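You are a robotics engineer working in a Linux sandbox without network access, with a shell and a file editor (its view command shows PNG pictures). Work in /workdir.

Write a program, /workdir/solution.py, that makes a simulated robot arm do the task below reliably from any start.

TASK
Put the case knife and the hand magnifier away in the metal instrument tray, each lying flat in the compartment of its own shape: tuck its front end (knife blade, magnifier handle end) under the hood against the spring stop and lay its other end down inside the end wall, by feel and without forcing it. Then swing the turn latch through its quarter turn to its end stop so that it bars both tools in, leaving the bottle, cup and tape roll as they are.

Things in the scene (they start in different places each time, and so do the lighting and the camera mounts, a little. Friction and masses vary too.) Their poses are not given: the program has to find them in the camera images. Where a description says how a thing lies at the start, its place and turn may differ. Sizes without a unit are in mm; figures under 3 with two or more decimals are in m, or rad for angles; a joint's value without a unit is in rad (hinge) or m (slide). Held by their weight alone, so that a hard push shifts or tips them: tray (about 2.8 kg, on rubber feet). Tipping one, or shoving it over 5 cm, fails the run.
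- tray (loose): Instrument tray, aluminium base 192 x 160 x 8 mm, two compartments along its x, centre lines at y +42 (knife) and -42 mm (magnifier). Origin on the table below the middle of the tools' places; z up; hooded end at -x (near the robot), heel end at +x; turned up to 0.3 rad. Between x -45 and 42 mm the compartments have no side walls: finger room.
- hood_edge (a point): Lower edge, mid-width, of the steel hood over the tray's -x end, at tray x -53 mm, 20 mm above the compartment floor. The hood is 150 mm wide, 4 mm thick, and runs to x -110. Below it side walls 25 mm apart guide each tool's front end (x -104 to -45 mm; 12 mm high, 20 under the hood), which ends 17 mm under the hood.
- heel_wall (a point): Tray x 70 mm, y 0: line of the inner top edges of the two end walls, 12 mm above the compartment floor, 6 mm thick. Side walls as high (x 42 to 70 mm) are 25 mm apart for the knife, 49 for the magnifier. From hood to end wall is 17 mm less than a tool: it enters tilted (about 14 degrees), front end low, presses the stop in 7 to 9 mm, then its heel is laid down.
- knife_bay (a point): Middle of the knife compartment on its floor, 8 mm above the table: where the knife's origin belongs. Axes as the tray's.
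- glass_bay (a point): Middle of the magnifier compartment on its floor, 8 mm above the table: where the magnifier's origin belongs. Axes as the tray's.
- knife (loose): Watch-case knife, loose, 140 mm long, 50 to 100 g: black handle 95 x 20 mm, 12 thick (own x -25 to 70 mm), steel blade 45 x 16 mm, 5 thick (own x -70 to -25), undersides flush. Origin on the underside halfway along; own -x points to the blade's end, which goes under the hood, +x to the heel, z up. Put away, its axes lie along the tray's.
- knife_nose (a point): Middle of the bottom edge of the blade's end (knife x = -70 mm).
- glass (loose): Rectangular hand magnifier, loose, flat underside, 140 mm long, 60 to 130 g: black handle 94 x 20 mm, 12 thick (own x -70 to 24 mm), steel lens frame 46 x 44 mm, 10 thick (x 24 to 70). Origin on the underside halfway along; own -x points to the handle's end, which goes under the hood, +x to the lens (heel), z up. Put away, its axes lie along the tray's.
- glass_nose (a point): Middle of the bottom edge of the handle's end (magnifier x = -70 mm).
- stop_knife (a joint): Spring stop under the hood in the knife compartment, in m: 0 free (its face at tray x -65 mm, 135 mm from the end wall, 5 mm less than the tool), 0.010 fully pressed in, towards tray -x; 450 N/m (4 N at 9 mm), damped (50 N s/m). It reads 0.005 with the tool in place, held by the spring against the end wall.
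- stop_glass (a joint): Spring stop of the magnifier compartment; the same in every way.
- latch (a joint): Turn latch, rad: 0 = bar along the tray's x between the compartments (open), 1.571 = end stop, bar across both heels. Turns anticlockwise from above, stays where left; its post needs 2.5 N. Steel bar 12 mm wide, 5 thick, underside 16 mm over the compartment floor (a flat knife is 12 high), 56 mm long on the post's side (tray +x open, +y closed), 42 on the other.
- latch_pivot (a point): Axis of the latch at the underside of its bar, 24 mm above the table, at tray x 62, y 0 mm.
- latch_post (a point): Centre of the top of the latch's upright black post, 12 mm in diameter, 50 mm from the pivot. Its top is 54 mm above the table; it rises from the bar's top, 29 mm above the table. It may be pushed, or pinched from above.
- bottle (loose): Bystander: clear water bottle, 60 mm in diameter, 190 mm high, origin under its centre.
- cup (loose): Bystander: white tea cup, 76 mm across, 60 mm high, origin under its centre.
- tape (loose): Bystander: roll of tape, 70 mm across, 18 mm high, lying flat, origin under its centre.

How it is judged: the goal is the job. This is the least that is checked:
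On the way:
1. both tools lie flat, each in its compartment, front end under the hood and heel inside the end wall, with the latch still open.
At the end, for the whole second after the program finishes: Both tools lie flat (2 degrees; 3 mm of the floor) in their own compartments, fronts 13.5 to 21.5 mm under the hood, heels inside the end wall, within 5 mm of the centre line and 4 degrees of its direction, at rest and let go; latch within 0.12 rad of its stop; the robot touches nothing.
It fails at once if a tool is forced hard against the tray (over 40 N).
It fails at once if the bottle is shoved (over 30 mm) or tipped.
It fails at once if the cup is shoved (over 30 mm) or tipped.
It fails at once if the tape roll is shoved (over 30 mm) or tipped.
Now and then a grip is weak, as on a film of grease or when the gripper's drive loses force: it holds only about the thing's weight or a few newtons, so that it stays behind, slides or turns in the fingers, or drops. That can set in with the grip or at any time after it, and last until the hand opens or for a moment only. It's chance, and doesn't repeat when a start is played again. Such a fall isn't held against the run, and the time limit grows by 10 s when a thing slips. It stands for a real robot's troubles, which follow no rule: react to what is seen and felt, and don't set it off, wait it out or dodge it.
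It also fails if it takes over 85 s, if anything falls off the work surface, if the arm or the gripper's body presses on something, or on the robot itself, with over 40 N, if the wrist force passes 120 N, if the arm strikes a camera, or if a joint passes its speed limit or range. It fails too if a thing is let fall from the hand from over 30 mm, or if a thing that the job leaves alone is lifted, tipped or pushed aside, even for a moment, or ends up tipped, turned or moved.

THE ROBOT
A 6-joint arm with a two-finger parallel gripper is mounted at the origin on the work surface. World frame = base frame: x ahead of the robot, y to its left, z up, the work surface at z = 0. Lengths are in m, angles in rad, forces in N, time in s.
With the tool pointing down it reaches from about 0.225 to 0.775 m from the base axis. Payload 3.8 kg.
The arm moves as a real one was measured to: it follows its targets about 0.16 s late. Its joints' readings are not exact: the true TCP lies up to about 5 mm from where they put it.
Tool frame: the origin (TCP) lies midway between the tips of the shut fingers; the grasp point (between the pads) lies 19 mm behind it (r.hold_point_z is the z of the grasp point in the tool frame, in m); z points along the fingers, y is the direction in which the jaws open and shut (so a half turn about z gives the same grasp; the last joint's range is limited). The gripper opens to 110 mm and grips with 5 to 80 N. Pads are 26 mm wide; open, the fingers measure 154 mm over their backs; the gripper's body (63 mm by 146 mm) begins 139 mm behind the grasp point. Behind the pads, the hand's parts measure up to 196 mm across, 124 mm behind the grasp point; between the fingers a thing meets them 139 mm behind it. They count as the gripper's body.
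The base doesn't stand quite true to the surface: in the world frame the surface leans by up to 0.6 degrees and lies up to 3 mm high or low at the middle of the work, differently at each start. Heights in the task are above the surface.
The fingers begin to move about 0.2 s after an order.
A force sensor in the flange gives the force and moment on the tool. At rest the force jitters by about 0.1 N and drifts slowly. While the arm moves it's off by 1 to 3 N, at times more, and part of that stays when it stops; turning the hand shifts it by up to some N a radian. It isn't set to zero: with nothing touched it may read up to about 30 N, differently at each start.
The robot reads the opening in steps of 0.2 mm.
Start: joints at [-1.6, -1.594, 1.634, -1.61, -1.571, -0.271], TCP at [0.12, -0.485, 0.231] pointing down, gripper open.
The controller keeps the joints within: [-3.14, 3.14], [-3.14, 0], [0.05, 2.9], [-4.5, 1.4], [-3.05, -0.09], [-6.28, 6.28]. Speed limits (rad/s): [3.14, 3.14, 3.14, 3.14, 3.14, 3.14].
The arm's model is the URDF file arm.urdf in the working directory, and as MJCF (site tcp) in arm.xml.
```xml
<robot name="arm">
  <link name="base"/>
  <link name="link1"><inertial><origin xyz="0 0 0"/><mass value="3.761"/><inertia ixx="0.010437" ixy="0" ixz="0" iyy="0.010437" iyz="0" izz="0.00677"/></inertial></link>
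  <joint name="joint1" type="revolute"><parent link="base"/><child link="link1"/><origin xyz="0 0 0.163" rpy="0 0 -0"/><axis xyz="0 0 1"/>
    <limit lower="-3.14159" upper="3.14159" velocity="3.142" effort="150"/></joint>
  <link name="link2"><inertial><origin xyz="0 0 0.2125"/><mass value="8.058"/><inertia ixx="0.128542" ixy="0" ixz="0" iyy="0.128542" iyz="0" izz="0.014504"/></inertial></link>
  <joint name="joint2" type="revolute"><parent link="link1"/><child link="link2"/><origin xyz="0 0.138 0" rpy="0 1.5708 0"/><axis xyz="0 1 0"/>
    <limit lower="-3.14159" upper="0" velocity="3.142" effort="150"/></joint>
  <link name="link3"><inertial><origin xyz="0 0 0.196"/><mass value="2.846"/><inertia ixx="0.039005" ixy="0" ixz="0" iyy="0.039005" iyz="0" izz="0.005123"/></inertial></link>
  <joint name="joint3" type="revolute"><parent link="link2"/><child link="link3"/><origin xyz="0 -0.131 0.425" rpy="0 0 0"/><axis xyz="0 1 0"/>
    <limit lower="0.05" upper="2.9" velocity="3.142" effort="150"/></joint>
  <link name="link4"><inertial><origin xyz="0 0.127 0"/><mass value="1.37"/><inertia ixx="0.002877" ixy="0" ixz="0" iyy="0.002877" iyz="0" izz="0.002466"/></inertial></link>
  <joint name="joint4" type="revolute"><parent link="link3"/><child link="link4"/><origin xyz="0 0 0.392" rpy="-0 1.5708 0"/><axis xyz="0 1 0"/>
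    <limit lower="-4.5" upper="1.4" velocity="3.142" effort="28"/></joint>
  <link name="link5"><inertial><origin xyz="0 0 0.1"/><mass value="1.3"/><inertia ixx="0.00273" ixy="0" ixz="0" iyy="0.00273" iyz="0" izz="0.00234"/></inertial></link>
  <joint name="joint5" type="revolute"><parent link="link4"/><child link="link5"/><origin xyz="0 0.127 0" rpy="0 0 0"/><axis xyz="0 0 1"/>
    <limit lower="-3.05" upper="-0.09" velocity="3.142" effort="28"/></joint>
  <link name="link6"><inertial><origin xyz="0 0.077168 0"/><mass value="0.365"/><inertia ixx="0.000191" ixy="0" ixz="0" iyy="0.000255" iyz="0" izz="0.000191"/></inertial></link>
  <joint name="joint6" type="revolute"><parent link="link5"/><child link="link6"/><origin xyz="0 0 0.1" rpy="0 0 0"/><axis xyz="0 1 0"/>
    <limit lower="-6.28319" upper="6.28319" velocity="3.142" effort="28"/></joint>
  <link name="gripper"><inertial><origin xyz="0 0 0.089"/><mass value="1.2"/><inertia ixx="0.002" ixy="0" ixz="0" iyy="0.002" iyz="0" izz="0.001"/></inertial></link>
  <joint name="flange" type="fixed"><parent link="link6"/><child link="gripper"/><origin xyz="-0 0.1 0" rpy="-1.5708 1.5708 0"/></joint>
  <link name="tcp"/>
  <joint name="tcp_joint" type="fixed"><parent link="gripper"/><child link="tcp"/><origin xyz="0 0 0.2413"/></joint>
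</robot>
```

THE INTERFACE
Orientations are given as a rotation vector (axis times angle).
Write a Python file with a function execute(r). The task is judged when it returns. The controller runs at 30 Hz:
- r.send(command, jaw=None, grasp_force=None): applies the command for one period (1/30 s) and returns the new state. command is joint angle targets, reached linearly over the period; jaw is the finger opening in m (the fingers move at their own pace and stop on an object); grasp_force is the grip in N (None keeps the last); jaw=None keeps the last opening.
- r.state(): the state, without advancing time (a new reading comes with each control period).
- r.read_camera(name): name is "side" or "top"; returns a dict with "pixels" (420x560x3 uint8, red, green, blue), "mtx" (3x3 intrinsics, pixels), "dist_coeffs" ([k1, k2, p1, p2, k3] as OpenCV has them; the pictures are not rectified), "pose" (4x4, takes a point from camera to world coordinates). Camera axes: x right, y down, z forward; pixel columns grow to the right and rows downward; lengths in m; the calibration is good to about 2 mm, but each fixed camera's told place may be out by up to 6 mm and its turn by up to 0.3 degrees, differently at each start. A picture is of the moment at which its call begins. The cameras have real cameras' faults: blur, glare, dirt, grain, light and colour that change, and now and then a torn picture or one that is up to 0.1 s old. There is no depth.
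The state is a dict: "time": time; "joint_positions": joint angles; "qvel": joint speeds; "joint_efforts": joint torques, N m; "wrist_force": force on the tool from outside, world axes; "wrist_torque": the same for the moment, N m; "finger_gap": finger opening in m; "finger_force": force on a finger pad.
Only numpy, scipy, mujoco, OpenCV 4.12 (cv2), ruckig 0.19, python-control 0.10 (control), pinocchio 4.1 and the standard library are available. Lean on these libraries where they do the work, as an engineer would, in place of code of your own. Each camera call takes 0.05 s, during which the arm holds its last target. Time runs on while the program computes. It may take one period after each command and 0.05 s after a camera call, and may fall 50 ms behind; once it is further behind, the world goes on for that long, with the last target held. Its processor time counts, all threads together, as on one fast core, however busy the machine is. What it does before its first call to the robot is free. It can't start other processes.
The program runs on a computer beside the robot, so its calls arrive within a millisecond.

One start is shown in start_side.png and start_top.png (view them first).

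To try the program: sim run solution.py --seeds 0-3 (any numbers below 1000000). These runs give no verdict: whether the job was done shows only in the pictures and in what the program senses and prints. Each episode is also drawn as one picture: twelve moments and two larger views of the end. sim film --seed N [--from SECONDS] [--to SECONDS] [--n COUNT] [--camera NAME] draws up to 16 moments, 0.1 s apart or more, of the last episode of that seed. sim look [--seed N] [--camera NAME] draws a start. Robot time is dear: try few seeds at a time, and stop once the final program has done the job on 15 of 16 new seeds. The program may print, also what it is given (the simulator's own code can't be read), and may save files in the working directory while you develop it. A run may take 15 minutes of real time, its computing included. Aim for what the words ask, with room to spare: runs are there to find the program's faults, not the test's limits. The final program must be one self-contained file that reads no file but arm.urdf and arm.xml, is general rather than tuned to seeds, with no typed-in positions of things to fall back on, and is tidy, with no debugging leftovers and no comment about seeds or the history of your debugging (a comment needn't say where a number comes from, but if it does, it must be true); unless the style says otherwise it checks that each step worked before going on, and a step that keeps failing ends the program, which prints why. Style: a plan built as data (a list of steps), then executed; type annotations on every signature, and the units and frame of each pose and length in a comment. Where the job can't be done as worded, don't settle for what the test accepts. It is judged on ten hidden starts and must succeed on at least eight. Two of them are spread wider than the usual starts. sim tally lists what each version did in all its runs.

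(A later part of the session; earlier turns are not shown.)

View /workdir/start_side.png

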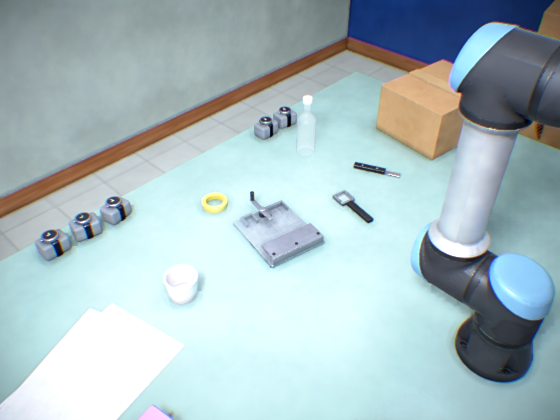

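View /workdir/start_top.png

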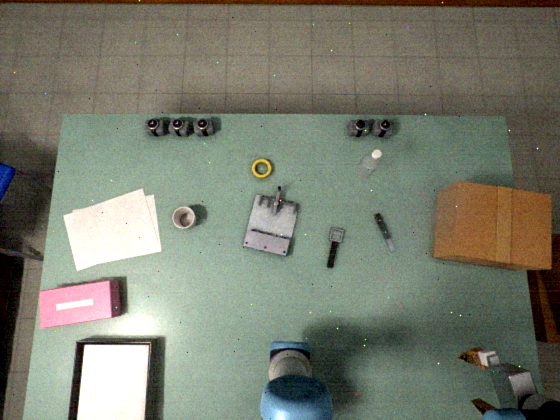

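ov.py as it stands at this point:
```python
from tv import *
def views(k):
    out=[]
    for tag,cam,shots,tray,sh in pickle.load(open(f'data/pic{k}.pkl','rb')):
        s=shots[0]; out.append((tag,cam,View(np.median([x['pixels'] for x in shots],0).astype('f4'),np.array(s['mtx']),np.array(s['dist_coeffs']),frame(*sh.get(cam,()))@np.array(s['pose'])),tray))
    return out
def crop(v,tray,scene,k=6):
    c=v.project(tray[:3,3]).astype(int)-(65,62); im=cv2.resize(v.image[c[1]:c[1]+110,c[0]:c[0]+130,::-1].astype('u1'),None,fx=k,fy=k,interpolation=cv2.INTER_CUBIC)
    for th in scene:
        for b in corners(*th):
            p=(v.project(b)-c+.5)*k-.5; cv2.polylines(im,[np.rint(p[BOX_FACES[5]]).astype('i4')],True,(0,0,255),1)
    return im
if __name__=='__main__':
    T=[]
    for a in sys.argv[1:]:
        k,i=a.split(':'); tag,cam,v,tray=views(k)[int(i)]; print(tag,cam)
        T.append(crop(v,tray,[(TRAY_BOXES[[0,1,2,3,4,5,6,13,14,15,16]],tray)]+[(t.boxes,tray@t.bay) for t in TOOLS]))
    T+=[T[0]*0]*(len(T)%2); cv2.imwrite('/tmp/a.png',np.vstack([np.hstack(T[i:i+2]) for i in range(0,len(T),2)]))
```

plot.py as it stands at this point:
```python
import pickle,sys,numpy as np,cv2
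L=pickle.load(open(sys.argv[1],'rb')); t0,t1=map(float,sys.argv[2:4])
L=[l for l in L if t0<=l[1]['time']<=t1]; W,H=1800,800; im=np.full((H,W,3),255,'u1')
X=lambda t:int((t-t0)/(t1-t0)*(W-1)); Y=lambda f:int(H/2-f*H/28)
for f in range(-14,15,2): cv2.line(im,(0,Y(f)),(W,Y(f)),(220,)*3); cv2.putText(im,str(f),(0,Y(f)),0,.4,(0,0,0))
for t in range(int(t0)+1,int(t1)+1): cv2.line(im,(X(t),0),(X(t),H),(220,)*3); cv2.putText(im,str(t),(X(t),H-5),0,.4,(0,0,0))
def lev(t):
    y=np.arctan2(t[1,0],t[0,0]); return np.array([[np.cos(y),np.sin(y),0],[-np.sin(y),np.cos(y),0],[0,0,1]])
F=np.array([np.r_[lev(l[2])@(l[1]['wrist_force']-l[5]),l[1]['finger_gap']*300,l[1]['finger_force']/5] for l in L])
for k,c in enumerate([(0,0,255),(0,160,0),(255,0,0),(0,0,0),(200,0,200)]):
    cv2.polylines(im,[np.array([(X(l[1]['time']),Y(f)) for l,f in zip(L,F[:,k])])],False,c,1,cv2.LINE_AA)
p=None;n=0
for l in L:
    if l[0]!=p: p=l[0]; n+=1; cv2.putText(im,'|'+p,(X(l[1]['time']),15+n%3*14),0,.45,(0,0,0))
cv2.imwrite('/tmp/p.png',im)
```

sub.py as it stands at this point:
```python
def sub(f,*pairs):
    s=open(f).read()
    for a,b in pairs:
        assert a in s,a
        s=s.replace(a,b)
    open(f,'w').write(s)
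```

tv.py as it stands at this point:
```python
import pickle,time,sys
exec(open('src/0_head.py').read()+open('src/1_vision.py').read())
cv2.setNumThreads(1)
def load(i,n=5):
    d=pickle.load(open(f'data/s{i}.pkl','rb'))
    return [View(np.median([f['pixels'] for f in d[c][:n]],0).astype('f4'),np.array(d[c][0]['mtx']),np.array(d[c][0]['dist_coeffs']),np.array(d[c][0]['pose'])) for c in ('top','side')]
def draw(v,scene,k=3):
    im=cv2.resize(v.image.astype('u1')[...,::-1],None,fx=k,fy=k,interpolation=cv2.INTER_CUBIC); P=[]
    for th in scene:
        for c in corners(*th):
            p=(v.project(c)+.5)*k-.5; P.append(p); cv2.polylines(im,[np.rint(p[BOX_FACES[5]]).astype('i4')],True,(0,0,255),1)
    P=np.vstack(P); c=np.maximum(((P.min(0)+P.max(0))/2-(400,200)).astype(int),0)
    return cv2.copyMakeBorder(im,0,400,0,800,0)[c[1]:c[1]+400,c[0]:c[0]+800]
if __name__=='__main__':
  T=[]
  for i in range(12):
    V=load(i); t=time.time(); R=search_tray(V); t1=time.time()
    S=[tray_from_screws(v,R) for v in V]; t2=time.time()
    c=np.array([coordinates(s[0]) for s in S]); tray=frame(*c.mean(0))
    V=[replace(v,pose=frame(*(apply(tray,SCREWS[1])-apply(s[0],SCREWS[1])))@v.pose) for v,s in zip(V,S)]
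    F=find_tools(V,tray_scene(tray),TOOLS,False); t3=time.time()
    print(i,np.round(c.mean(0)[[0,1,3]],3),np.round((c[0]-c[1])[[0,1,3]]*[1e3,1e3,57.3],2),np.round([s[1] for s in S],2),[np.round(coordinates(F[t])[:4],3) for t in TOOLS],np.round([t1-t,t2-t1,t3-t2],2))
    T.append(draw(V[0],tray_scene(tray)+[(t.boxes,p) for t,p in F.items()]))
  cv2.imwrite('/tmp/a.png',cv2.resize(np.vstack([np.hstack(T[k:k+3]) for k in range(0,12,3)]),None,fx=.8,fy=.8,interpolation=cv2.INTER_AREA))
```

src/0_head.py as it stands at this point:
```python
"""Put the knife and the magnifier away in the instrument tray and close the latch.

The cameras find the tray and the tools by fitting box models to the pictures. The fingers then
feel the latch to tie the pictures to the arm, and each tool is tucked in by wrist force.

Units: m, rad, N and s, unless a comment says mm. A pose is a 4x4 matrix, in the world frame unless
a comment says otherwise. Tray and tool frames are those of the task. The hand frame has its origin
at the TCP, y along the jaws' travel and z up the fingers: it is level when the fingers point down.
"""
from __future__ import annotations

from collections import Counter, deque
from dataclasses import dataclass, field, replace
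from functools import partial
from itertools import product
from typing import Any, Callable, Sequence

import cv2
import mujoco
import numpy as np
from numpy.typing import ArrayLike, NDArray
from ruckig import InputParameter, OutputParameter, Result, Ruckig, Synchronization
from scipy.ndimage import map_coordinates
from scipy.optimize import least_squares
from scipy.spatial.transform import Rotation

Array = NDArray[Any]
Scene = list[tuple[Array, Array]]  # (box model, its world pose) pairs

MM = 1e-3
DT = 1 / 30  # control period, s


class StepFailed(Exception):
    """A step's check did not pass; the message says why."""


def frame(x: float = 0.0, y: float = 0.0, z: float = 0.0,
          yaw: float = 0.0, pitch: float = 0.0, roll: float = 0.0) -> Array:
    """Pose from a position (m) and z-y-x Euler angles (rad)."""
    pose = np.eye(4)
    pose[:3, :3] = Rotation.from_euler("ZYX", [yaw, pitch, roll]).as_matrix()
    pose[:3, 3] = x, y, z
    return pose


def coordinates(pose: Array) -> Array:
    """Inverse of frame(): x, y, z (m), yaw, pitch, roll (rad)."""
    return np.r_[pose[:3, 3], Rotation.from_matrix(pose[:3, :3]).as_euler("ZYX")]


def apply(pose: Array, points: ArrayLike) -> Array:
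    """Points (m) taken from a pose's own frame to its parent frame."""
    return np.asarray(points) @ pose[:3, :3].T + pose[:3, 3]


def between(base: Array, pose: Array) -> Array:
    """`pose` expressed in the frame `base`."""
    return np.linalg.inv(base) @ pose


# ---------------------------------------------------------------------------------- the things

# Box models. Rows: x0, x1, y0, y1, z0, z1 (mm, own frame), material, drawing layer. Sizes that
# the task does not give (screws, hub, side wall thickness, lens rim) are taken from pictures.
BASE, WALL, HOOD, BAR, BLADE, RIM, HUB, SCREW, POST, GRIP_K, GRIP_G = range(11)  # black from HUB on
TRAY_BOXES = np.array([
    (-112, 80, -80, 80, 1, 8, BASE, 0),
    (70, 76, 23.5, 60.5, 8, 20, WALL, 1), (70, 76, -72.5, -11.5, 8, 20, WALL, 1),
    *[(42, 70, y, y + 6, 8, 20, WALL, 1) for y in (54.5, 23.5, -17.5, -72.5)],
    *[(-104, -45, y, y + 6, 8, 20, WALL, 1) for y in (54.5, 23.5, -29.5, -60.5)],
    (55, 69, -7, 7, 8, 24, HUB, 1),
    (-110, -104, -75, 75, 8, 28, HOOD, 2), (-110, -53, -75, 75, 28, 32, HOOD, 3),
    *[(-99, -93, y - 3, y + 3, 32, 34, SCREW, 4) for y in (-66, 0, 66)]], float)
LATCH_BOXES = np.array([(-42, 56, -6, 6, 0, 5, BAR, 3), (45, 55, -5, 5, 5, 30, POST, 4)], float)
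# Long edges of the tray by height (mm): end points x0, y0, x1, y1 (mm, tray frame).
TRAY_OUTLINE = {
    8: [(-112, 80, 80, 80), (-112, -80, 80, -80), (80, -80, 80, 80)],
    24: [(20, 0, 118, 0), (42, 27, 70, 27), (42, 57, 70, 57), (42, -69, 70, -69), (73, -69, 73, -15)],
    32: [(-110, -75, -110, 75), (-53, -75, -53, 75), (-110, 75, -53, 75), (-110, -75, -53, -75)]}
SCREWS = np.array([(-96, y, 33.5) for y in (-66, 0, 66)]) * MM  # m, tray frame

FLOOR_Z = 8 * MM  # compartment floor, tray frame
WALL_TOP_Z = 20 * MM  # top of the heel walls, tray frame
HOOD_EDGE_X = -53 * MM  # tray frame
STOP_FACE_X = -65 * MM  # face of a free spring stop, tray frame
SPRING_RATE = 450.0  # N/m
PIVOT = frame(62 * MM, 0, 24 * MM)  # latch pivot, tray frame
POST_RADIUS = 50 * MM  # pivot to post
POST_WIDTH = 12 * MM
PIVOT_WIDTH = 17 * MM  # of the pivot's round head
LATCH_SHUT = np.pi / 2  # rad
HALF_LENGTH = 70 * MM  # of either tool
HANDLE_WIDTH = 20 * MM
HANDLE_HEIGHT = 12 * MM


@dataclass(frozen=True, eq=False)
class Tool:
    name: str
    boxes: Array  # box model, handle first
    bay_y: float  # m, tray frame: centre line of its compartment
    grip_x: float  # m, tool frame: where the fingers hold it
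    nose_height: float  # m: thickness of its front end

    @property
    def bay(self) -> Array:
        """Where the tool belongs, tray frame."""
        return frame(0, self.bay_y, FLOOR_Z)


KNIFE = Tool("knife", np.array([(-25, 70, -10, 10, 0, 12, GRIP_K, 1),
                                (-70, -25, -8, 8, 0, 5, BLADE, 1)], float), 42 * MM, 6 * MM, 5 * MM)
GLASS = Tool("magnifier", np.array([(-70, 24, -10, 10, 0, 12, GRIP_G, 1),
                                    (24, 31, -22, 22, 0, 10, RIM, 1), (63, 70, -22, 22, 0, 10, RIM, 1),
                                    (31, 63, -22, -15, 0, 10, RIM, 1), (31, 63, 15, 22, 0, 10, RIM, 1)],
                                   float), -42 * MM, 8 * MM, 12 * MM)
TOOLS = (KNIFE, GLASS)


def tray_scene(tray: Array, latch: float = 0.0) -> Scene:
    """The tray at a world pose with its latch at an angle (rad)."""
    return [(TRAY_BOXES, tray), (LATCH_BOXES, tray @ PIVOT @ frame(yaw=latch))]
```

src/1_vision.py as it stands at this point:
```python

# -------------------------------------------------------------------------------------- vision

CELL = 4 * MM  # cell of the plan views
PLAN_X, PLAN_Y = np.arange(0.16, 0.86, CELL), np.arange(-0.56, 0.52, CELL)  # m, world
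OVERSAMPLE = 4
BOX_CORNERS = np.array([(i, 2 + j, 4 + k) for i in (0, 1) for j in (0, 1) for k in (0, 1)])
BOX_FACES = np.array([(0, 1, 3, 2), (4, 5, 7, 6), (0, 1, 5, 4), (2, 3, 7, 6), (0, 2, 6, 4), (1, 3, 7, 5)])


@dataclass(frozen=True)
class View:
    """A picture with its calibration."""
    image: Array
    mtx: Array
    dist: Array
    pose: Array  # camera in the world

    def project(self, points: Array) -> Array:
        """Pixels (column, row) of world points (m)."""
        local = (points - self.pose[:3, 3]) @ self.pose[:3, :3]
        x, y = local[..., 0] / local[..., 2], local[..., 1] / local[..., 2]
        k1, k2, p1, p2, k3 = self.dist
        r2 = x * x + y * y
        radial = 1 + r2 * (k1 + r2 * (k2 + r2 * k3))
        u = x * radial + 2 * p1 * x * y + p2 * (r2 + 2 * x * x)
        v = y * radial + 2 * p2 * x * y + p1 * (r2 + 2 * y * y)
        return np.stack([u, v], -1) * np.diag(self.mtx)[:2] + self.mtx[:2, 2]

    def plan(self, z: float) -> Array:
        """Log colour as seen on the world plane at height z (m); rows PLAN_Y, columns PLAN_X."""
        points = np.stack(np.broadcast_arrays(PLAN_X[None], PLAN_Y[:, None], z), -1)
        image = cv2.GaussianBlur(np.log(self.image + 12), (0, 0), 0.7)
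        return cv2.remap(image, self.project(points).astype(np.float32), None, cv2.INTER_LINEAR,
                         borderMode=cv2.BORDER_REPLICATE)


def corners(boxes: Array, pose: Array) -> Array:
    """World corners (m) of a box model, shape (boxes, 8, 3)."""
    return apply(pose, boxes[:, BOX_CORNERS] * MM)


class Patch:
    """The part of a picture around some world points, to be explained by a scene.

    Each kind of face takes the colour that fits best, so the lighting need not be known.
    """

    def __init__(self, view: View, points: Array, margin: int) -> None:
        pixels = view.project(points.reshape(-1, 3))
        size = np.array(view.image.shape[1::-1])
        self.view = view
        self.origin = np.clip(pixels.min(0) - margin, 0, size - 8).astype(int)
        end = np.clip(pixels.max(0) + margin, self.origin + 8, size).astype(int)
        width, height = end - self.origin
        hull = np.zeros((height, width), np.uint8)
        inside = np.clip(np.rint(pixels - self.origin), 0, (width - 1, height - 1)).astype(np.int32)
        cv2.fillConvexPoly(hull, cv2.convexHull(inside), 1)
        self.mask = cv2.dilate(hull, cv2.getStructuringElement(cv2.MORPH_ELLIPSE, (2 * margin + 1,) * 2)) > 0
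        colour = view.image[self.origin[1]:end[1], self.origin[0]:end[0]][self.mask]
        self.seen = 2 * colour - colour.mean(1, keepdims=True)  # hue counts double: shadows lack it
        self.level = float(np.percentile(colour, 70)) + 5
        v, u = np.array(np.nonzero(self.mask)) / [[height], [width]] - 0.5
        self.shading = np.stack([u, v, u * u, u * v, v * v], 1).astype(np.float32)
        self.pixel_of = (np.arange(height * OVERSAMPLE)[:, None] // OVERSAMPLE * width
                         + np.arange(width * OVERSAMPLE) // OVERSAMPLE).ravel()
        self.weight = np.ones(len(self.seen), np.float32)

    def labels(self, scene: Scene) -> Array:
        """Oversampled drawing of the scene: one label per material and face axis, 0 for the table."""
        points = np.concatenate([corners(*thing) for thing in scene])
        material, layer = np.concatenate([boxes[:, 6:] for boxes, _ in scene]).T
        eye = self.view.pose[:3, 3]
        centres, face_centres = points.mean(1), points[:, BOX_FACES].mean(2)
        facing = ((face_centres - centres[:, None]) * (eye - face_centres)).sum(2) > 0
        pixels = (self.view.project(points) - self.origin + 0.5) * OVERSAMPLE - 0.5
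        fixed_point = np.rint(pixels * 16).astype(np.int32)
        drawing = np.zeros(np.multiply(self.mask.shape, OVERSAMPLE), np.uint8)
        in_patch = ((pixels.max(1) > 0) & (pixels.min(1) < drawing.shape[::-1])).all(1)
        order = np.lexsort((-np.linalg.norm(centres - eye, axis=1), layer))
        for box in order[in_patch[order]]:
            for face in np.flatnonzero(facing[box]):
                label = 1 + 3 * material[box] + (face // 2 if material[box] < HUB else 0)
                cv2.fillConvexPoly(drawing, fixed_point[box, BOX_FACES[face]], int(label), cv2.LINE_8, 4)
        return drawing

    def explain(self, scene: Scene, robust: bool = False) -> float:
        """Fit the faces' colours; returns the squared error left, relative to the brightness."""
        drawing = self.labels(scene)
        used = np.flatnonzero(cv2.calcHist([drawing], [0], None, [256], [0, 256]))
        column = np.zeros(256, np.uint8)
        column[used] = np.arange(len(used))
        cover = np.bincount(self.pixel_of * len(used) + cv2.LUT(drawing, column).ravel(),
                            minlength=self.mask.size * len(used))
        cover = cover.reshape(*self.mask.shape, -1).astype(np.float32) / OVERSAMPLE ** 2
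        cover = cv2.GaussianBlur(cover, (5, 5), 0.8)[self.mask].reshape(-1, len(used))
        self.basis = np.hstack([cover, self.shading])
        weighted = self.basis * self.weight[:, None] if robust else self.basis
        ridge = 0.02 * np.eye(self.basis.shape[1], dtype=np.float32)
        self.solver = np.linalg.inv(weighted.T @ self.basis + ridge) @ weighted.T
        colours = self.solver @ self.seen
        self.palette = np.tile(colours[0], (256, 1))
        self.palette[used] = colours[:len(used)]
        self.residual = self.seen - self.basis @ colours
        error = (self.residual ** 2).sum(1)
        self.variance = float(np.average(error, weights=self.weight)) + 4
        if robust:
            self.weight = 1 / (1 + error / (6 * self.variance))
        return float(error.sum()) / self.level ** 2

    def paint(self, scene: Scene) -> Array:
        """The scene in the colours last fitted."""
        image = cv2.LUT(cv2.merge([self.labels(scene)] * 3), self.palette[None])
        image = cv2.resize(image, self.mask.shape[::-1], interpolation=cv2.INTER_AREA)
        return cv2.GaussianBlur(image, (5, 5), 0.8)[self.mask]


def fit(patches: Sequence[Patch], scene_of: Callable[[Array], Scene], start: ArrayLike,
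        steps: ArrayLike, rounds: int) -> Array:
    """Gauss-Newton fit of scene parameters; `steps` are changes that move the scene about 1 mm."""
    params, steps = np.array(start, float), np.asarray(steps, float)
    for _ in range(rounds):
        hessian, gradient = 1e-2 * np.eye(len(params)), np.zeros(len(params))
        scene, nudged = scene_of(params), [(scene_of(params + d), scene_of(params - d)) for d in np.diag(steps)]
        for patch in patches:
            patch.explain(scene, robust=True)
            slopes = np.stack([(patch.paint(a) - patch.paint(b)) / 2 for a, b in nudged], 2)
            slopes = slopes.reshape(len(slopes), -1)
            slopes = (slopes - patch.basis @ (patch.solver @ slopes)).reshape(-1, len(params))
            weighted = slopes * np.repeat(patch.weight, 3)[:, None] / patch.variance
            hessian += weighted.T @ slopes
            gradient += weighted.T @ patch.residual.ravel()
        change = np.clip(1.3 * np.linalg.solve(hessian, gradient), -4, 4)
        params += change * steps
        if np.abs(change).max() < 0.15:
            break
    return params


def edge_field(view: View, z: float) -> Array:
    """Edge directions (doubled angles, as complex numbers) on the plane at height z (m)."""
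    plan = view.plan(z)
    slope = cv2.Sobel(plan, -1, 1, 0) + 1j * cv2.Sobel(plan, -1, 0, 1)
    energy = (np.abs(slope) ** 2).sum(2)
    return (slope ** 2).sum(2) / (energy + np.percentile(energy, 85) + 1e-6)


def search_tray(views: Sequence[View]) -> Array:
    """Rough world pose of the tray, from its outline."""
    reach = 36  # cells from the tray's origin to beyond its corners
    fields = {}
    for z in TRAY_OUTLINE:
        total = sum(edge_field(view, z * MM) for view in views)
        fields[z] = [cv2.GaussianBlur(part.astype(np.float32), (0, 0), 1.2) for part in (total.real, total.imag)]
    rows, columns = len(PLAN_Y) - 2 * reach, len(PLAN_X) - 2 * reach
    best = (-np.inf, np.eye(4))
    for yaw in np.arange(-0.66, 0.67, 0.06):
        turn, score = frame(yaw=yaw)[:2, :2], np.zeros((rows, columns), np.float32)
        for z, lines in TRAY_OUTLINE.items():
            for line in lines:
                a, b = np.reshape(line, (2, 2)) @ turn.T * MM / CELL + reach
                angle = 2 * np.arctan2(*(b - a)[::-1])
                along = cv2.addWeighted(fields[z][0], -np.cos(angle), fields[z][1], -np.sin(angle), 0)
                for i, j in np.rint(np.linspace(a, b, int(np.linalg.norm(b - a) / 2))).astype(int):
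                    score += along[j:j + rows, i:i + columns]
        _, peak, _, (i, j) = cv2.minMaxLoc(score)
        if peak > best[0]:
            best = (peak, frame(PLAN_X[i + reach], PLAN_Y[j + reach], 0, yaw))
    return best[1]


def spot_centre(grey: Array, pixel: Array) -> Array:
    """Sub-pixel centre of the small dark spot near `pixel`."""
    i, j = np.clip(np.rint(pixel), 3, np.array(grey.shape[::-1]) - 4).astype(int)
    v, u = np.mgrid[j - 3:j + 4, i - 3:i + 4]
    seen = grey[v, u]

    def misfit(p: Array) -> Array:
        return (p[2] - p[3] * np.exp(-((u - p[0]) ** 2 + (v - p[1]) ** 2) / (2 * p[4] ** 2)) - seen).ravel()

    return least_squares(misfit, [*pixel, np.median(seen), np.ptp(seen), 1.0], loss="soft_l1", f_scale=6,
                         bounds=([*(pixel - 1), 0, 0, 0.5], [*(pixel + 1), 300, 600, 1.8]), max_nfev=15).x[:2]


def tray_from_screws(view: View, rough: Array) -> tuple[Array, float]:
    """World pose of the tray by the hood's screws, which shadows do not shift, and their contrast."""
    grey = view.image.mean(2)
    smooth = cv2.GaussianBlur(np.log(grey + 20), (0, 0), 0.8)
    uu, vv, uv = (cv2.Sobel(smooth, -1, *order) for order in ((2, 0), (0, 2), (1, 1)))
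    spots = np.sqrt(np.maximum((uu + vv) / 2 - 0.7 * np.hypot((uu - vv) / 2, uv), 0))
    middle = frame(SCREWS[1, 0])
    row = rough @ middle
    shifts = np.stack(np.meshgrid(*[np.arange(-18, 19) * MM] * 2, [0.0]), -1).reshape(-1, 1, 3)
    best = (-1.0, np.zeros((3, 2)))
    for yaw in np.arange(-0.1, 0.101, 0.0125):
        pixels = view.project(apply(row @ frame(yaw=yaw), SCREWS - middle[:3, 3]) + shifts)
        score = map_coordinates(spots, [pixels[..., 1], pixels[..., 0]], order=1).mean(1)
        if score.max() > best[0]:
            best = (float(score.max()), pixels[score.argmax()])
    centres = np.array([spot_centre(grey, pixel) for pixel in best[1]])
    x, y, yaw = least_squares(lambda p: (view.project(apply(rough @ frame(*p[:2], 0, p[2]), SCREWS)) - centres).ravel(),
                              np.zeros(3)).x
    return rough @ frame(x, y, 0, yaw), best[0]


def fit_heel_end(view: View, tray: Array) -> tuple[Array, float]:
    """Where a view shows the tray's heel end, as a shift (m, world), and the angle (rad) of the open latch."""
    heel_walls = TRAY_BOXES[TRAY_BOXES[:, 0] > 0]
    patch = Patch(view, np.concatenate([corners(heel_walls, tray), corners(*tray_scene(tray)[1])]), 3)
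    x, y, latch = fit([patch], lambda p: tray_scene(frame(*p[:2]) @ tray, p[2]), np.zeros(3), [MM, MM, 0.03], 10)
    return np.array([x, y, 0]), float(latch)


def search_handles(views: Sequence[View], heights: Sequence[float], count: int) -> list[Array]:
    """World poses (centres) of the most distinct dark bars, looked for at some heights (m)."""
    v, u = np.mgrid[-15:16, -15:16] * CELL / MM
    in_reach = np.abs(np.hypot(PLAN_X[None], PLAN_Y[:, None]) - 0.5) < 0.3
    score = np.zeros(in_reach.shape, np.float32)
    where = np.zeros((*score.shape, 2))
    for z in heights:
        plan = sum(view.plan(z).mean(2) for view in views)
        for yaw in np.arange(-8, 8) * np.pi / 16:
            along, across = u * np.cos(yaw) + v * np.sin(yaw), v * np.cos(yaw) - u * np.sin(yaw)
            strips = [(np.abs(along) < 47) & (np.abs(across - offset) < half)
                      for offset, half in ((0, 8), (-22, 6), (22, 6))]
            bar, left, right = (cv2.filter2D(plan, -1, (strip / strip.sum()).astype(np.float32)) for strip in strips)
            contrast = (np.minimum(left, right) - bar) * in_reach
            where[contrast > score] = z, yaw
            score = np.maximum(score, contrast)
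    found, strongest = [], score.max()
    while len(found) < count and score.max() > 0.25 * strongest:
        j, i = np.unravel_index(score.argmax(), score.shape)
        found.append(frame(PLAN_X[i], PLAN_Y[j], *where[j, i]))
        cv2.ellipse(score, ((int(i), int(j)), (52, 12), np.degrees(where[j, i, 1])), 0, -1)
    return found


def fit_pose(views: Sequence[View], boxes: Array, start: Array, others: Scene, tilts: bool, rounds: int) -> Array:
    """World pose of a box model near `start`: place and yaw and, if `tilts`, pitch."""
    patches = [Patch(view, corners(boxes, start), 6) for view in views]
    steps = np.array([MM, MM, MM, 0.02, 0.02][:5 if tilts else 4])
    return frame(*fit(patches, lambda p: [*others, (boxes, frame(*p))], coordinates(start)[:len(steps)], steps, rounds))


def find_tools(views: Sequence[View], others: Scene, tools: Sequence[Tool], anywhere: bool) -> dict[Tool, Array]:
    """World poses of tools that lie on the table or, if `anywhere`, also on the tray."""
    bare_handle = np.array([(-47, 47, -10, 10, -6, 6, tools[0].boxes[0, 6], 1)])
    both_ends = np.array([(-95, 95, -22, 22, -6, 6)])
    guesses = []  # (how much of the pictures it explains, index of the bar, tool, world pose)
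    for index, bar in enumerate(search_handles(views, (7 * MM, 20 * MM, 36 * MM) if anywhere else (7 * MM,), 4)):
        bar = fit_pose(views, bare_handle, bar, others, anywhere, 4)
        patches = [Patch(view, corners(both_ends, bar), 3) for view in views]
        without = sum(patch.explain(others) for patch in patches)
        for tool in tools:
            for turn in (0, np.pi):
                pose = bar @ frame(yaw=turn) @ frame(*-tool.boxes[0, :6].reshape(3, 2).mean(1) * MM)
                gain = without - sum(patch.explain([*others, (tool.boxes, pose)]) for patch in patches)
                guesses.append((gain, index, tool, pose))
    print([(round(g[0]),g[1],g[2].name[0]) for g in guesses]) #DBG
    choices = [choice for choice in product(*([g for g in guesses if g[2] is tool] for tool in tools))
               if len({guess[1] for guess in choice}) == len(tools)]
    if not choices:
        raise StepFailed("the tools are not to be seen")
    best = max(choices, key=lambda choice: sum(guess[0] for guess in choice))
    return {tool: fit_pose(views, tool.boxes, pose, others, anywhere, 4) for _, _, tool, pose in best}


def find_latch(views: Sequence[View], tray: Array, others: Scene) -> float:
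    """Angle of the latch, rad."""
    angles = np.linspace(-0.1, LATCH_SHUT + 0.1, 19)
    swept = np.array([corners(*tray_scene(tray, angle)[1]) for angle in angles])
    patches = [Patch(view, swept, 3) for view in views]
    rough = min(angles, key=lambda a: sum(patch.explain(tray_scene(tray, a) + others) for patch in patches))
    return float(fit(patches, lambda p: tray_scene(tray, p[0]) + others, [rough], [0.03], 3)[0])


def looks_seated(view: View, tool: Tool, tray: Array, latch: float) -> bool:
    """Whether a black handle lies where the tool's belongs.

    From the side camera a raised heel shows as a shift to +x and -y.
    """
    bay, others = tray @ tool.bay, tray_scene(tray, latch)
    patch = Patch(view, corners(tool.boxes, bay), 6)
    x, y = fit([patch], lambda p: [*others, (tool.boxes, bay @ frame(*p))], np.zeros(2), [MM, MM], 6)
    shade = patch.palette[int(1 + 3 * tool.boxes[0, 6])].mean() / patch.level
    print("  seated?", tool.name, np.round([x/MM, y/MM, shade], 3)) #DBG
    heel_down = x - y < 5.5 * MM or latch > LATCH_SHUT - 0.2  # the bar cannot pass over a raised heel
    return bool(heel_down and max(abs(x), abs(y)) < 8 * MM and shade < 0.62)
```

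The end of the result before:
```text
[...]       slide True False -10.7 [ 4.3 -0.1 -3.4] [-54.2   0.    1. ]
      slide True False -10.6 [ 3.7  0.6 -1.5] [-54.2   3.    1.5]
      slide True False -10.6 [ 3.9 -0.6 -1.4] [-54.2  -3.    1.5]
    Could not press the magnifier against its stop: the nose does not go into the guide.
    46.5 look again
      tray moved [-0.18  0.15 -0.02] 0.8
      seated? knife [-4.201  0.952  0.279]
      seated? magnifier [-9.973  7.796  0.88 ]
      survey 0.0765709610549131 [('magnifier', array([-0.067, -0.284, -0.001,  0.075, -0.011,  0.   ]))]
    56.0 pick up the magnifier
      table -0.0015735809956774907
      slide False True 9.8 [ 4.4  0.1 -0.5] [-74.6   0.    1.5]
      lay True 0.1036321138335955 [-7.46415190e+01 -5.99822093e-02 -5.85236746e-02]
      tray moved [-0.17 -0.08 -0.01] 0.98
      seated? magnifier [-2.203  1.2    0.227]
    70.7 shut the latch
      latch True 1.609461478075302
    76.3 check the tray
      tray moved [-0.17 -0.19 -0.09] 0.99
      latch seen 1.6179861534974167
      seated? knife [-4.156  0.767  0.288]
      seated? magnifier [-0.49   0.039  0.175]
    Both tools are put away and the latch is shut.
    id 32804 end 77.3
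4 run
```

```bash
cd /workdir; cat > bt.py <<'E'
from ov import *
import glob
def bottle(V):
    out=0; 
    for v in V:
        p=v.plan(0.188).mean(2); out=out+cv2.GaussianBlur(p,(0,0),2)-cv2.GaussianBlur(p,(0,0),6)
    out=out*((PLAN_X[None]>.55)&(PLAN_Y[:,None]<0.02)&(PLAN_Y[:,None]>-.35)); j,i=np.unravel_index(out.argmax(),out.shape); return np.array([PLAN_X[i],PLAN_Y[j]]),out.max()
def clearance(k):
    V=views(k); b,sc=bottle([V[0][2],V[1][2]]); best={}
    for tag,s,t,p,j,z in pickle.load(open(f'data/log{k}.pkl','rb')):
        g=s['finger_gap']/2; pts=[(x,sy*(g+6e-3+h*.33),h) for x in(-.013,.013) for sy in(-1,1) for h in np.arange(0,.143,.02)]+[(x,y,.143) for x in(-.032,.032) for y in np.linspace(-.098,.098,9)]
        if tag.startswith('carry'): pts+=[(.064,y,0) for y in ((-.022,.022) if 'mag' in tag else (-.01,.01))]
        w=apply(p,pts); d=np.hypot(*(w[:,:2]-b).T)-np.where(w[:,2]<.155,.03,.017); d=np.where(w[:,2]>.19,np.hypot(np.maximum(d,0),w[:,2]-.19),d)
        best[tag]=min(best.get(tag,9),d.min())
    m=min(best,key=best.get); return b.round(3),round(sc,2),m,round(best[m]*1e3)
if __name__=='__main__':
  print([bottle(load(i))[0].round(2).tolist() for i in range(12)])
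  for f in sys.argv[1:] or [f[8:-4] for f in glob.glob('data/log[0-9]*')]: print(f,*clearance(f))
E
python3 bt.py
```

```text
[[0.74, -0.19], [0.71, -0.18], [0.76, -0.21], [0.7, -0.16], [0.71, -0.17], [0.74, -0.18], [0.71, -0.19], [0.74, -0.18], [0.73, -0.2], [0.7, -0.1], [0.75, -0.16], [0.77, -0.02]]
64839 [ 0.712 -0.192] 0.76 pick up the knife 80
32804 [ 0.704 -0.164] 0.91 pick up the knife 49
20414 [ 0.74  -0.184] 0.68 carry the magnifier to its compartment 52
9870 [ 0.736 -0.176] 0.61 carry the magnifier to its compartment 125
85235 [ 0.736 -0.192] 0.56 pick up the knife 54
69434 [ 0.732 -0.196] 0.66 pick up the knife 124
30623 [ 0.768 -0.02 ] 0.27 pick up the knife 97
93100 [ 0.7   -0.104] 0.51 carry the knife to its compartment -28
7960 [ 0.712 -0.184] 0.63 carry the magnifier to its compartment 68
89808 [ 0.708 -0.172] 0.78 pick up the knife 46
1152 [ 0.756 -0.208] 0.75 pick up the knife 65
```

```bash
cd /workdir; sim film --seed 9 --from 17.2 --to 19.4 --n 9 --camera side; python3 - <<'E'
from ov import *
V=views(93100); T=[]
for i in (1,2,4):
    v=V[i][2]; T.append(cv2.resize(v.image[90:220,240:400,::-1].astype('u1'),None,fx=4,fy=4,interpolation=cv2.INTER_CUBIC))
cv2.imwrite('/tmp/a.png',np.hstack(T))
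E
python3 plot.py data/log93100.pkl 11 23
```

View /tmp/a.png

```text
picture: /workdir/pics/part_2_9.png
```

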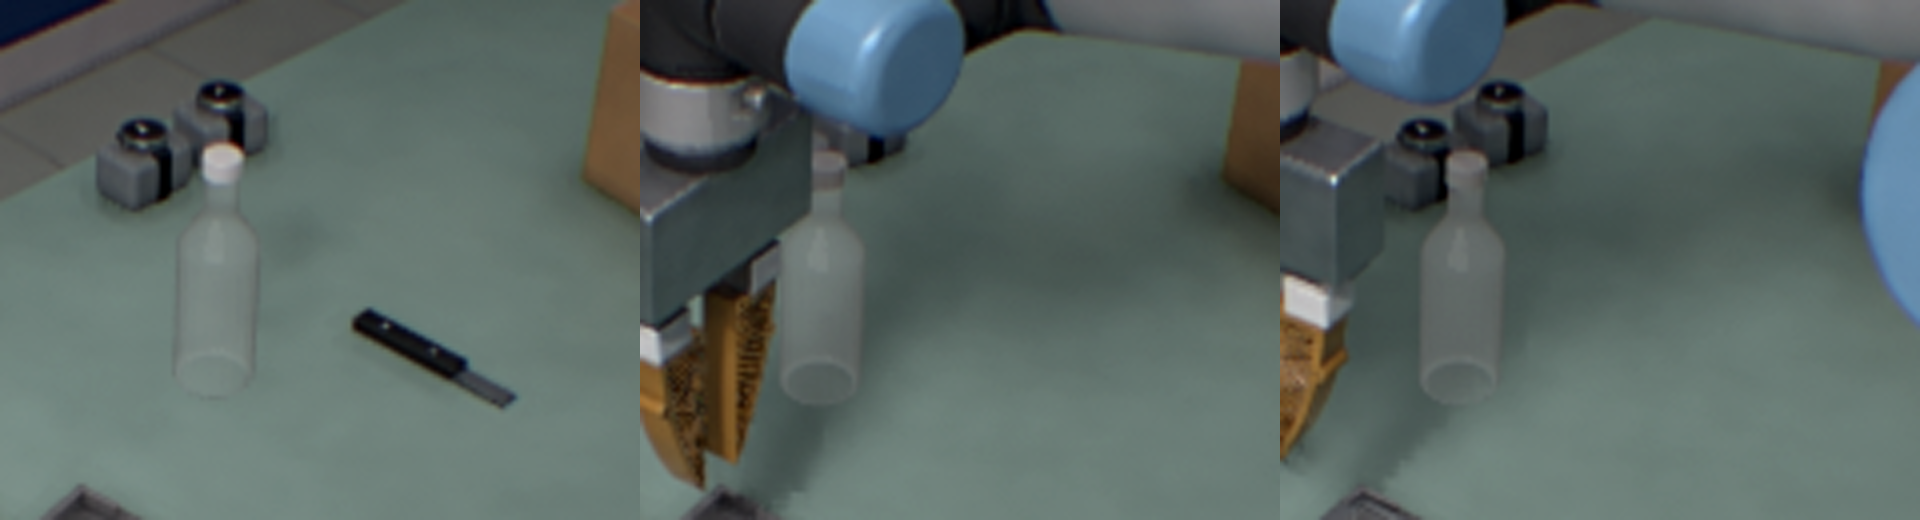

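```bash
cd /workdir; python3 - <<'E'
from sub import sub
sub('src/0_head.py',("HALF_LENGTH =","BOTTLE_RADIUS = 30 * MM\nBOTTLE_CAP_Z = 183 * MM  # middle of its white cap, over the table\nHALF_LENGTH ="))
sub('src/1_vision.py',("np.arange(0.16, 0.86, CELL), np.arange(-0.56, 0.52, CELL)","np.arange(0.16, 0.90, CELL), np.arange(-0.60, 0.56, CELL)"),
("def find_latch(",'''def find_bottle(top: View, side: View) -> Array:
    """World x, y (m) of the bottle: a bright cap in both views over two upright edges in the side view."""
    caps = []
    for view in (top, side):
        plan = view.plan(BOTTLE_CAP_Z).min(2)
        caps.append(np.clip(cv2.GaussianBlur(plan, (0, 0), 1.5) - cv2.dilate(
            cv2.GaussianBlur(plan, (0, 0), 1.5), RING), 0, 0.4))
    ground = np.stack(np.broadcast_arrays(PLAN_X[None], PLAN_Y[:, None], 0.0), -1)
    across = np.cross(ground - side.pose[:3, 3], [0, 0, 1])
    across /= np.linalg.norm(across, axis=-1, keepdims=True)
    image = cv2.GaussianBlur(np.log(side.image + 12), (0, 0), 0.8)
    pallor = image[..., 0] + image[..., 2] - 1.7 * image[..., 1]

    def column(offset: float) -> Array:
        return np.median([cv2.remap(pallor, side.project(ground + offset * across + [0, 0, z]).astype(np.float32), None,
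                                    cv2.INTER_LINEAR) for z in np.linspace(0.02, 0.11, 4)], 0)

    left, right = (column(way * 0.6 * BOTTLE_RADIUS) - column(way * 1.4 * BOTTLE_RADIUS) for way in (-1, 1))
    body = np.clip(np.minimum(left, right), 0, 0.1)
    score = caps[0] + caps[1] + 4 * body
    DBG[:] = caps[0], caps[1], body, score #DBG
    j, i = np.unravel_index(score.argmax(), score.shape)
    return np.array([PLAN_X[i], PLAN_Y[j]])


def find_latch('''),
("OVERSAMPLE = 4\n","RING = cv2.circle(np.zeros((19, 19), np.uint8), (9, 9), 9, 1)  # just outside a bottle cap, in cells\nOVERSAMPLE = 4\n"))
E
echo "DBG=[]" >> dbg_head.py; sed -i "s/open('src\/0_head.py').read()+/open('src\/0_head.py').read()+open('dbg_head.py').read()+/" tv.py
cat > t4.py <<'E'
from ov import *
import glob
def aligned(V):
    R=search_tray(V); S=[tray_from_screws(v,R) for v in V]
    tray=frame(*np.average([coordinates(s[0]) for s in S],0,[.6,.4]))
    return [replace(v,pose=frame(*(apply(tray,SCREWS[1])-apply(s[0],SCREWS[1])))@v.pose) for v,s in zip(V,S)],tray
if __name__=='__main__':
  for i in range(12):
    V,tray=aligned(load(i)); t=time.time(); b=find_bottle(*V); t=time.time()-t
    s=DBG[3]; j,k=np.unravel_index(s.argmax(),s.shape); far=np.hypot(PLAN_X[None]-b[0],PLAN_Y[:,None]-b[1])>.05
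    j2,k2=np.unravel_index((s*far).argmax(),s.shape)
    print(i,b.round(3),np.round([d[j,k] for d in DBG],2),'2nd',np.round([PLAN_X[k2],PLAN_Y[j2]],2),np.round([d[j2,k2] for d in DBG],2),round(t,2))
E
OMP_NUM_THREADS=1 python3 t4.py
```

```text
0 [ 0.74  -0.196] [0.31 0.4  0.1  1.11] 2nd [0.9  0.36] [0.1  0.   0.09 0.46] 0.12
1 [ 0.712 -0.184] [0.21 0.36 0.09 0.93] 2nd [0.89 0.36] [0.21 0.   0.08 0.54] 0.12
2 [ 0.76  -0.208] [0.4  0.4  0.08 1.14] 2nd [ 0.25 -0.16] [0.  0.  0.1 0.4] 0.12
3 [ 0.704 -0.168] [0.39 0.35 0.07 1.01] 2nd [0.76 0.48] [0.   0.4  0.01 0.43] 0.11
4 [ 0.708 -0.172] [0.34 0.34 0.06 0.92] 2nd [0.9 0.3] [0.27 0.   0.09 0.64] 0.12
5 [ 0.74  -0.184] [0.34 0.4  0.1  1.12] 2nd [0.88 0.36] [0.  0.  0.1 0.4] 0.12
6 [ 0.712 -0.192] [0.37 0.32 0.1  1.09] 2nd [0.89 0.3 ] [0.23 0.   0.1  0.63] 0.13
7 [ 0.744 -0.188] [0.34 0.29 0.04 0.8 ] 2nd [ 0.18 -0.56] [0.4  0.   0.01 0.42] 0.12
8 [ 0.736 -0.2  ] [0.35 0.4  0.06 0.97] 2nd [ 0.9  -0.25] [0.31 0.02 0.06 0.59] 0.11
9 [ 0.708 -0.112] [0.   0.34 0.08 0.67] 2nd [0.56 0.28] [0.   0.02 0.1  0.42] 0.1
10 [ 0.756 -0.168] [0.29 0.4  0.1  1.09] 2nd [ 0.88 -0.32] [0.  0.  0.1 0.4] 0.12
11 [ 0.684 -0.28 ] [0.   0.26 0.07 0.52] 2nd [0.9 0.4] [0.03 0.   0.1  0.42] 0.12
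```

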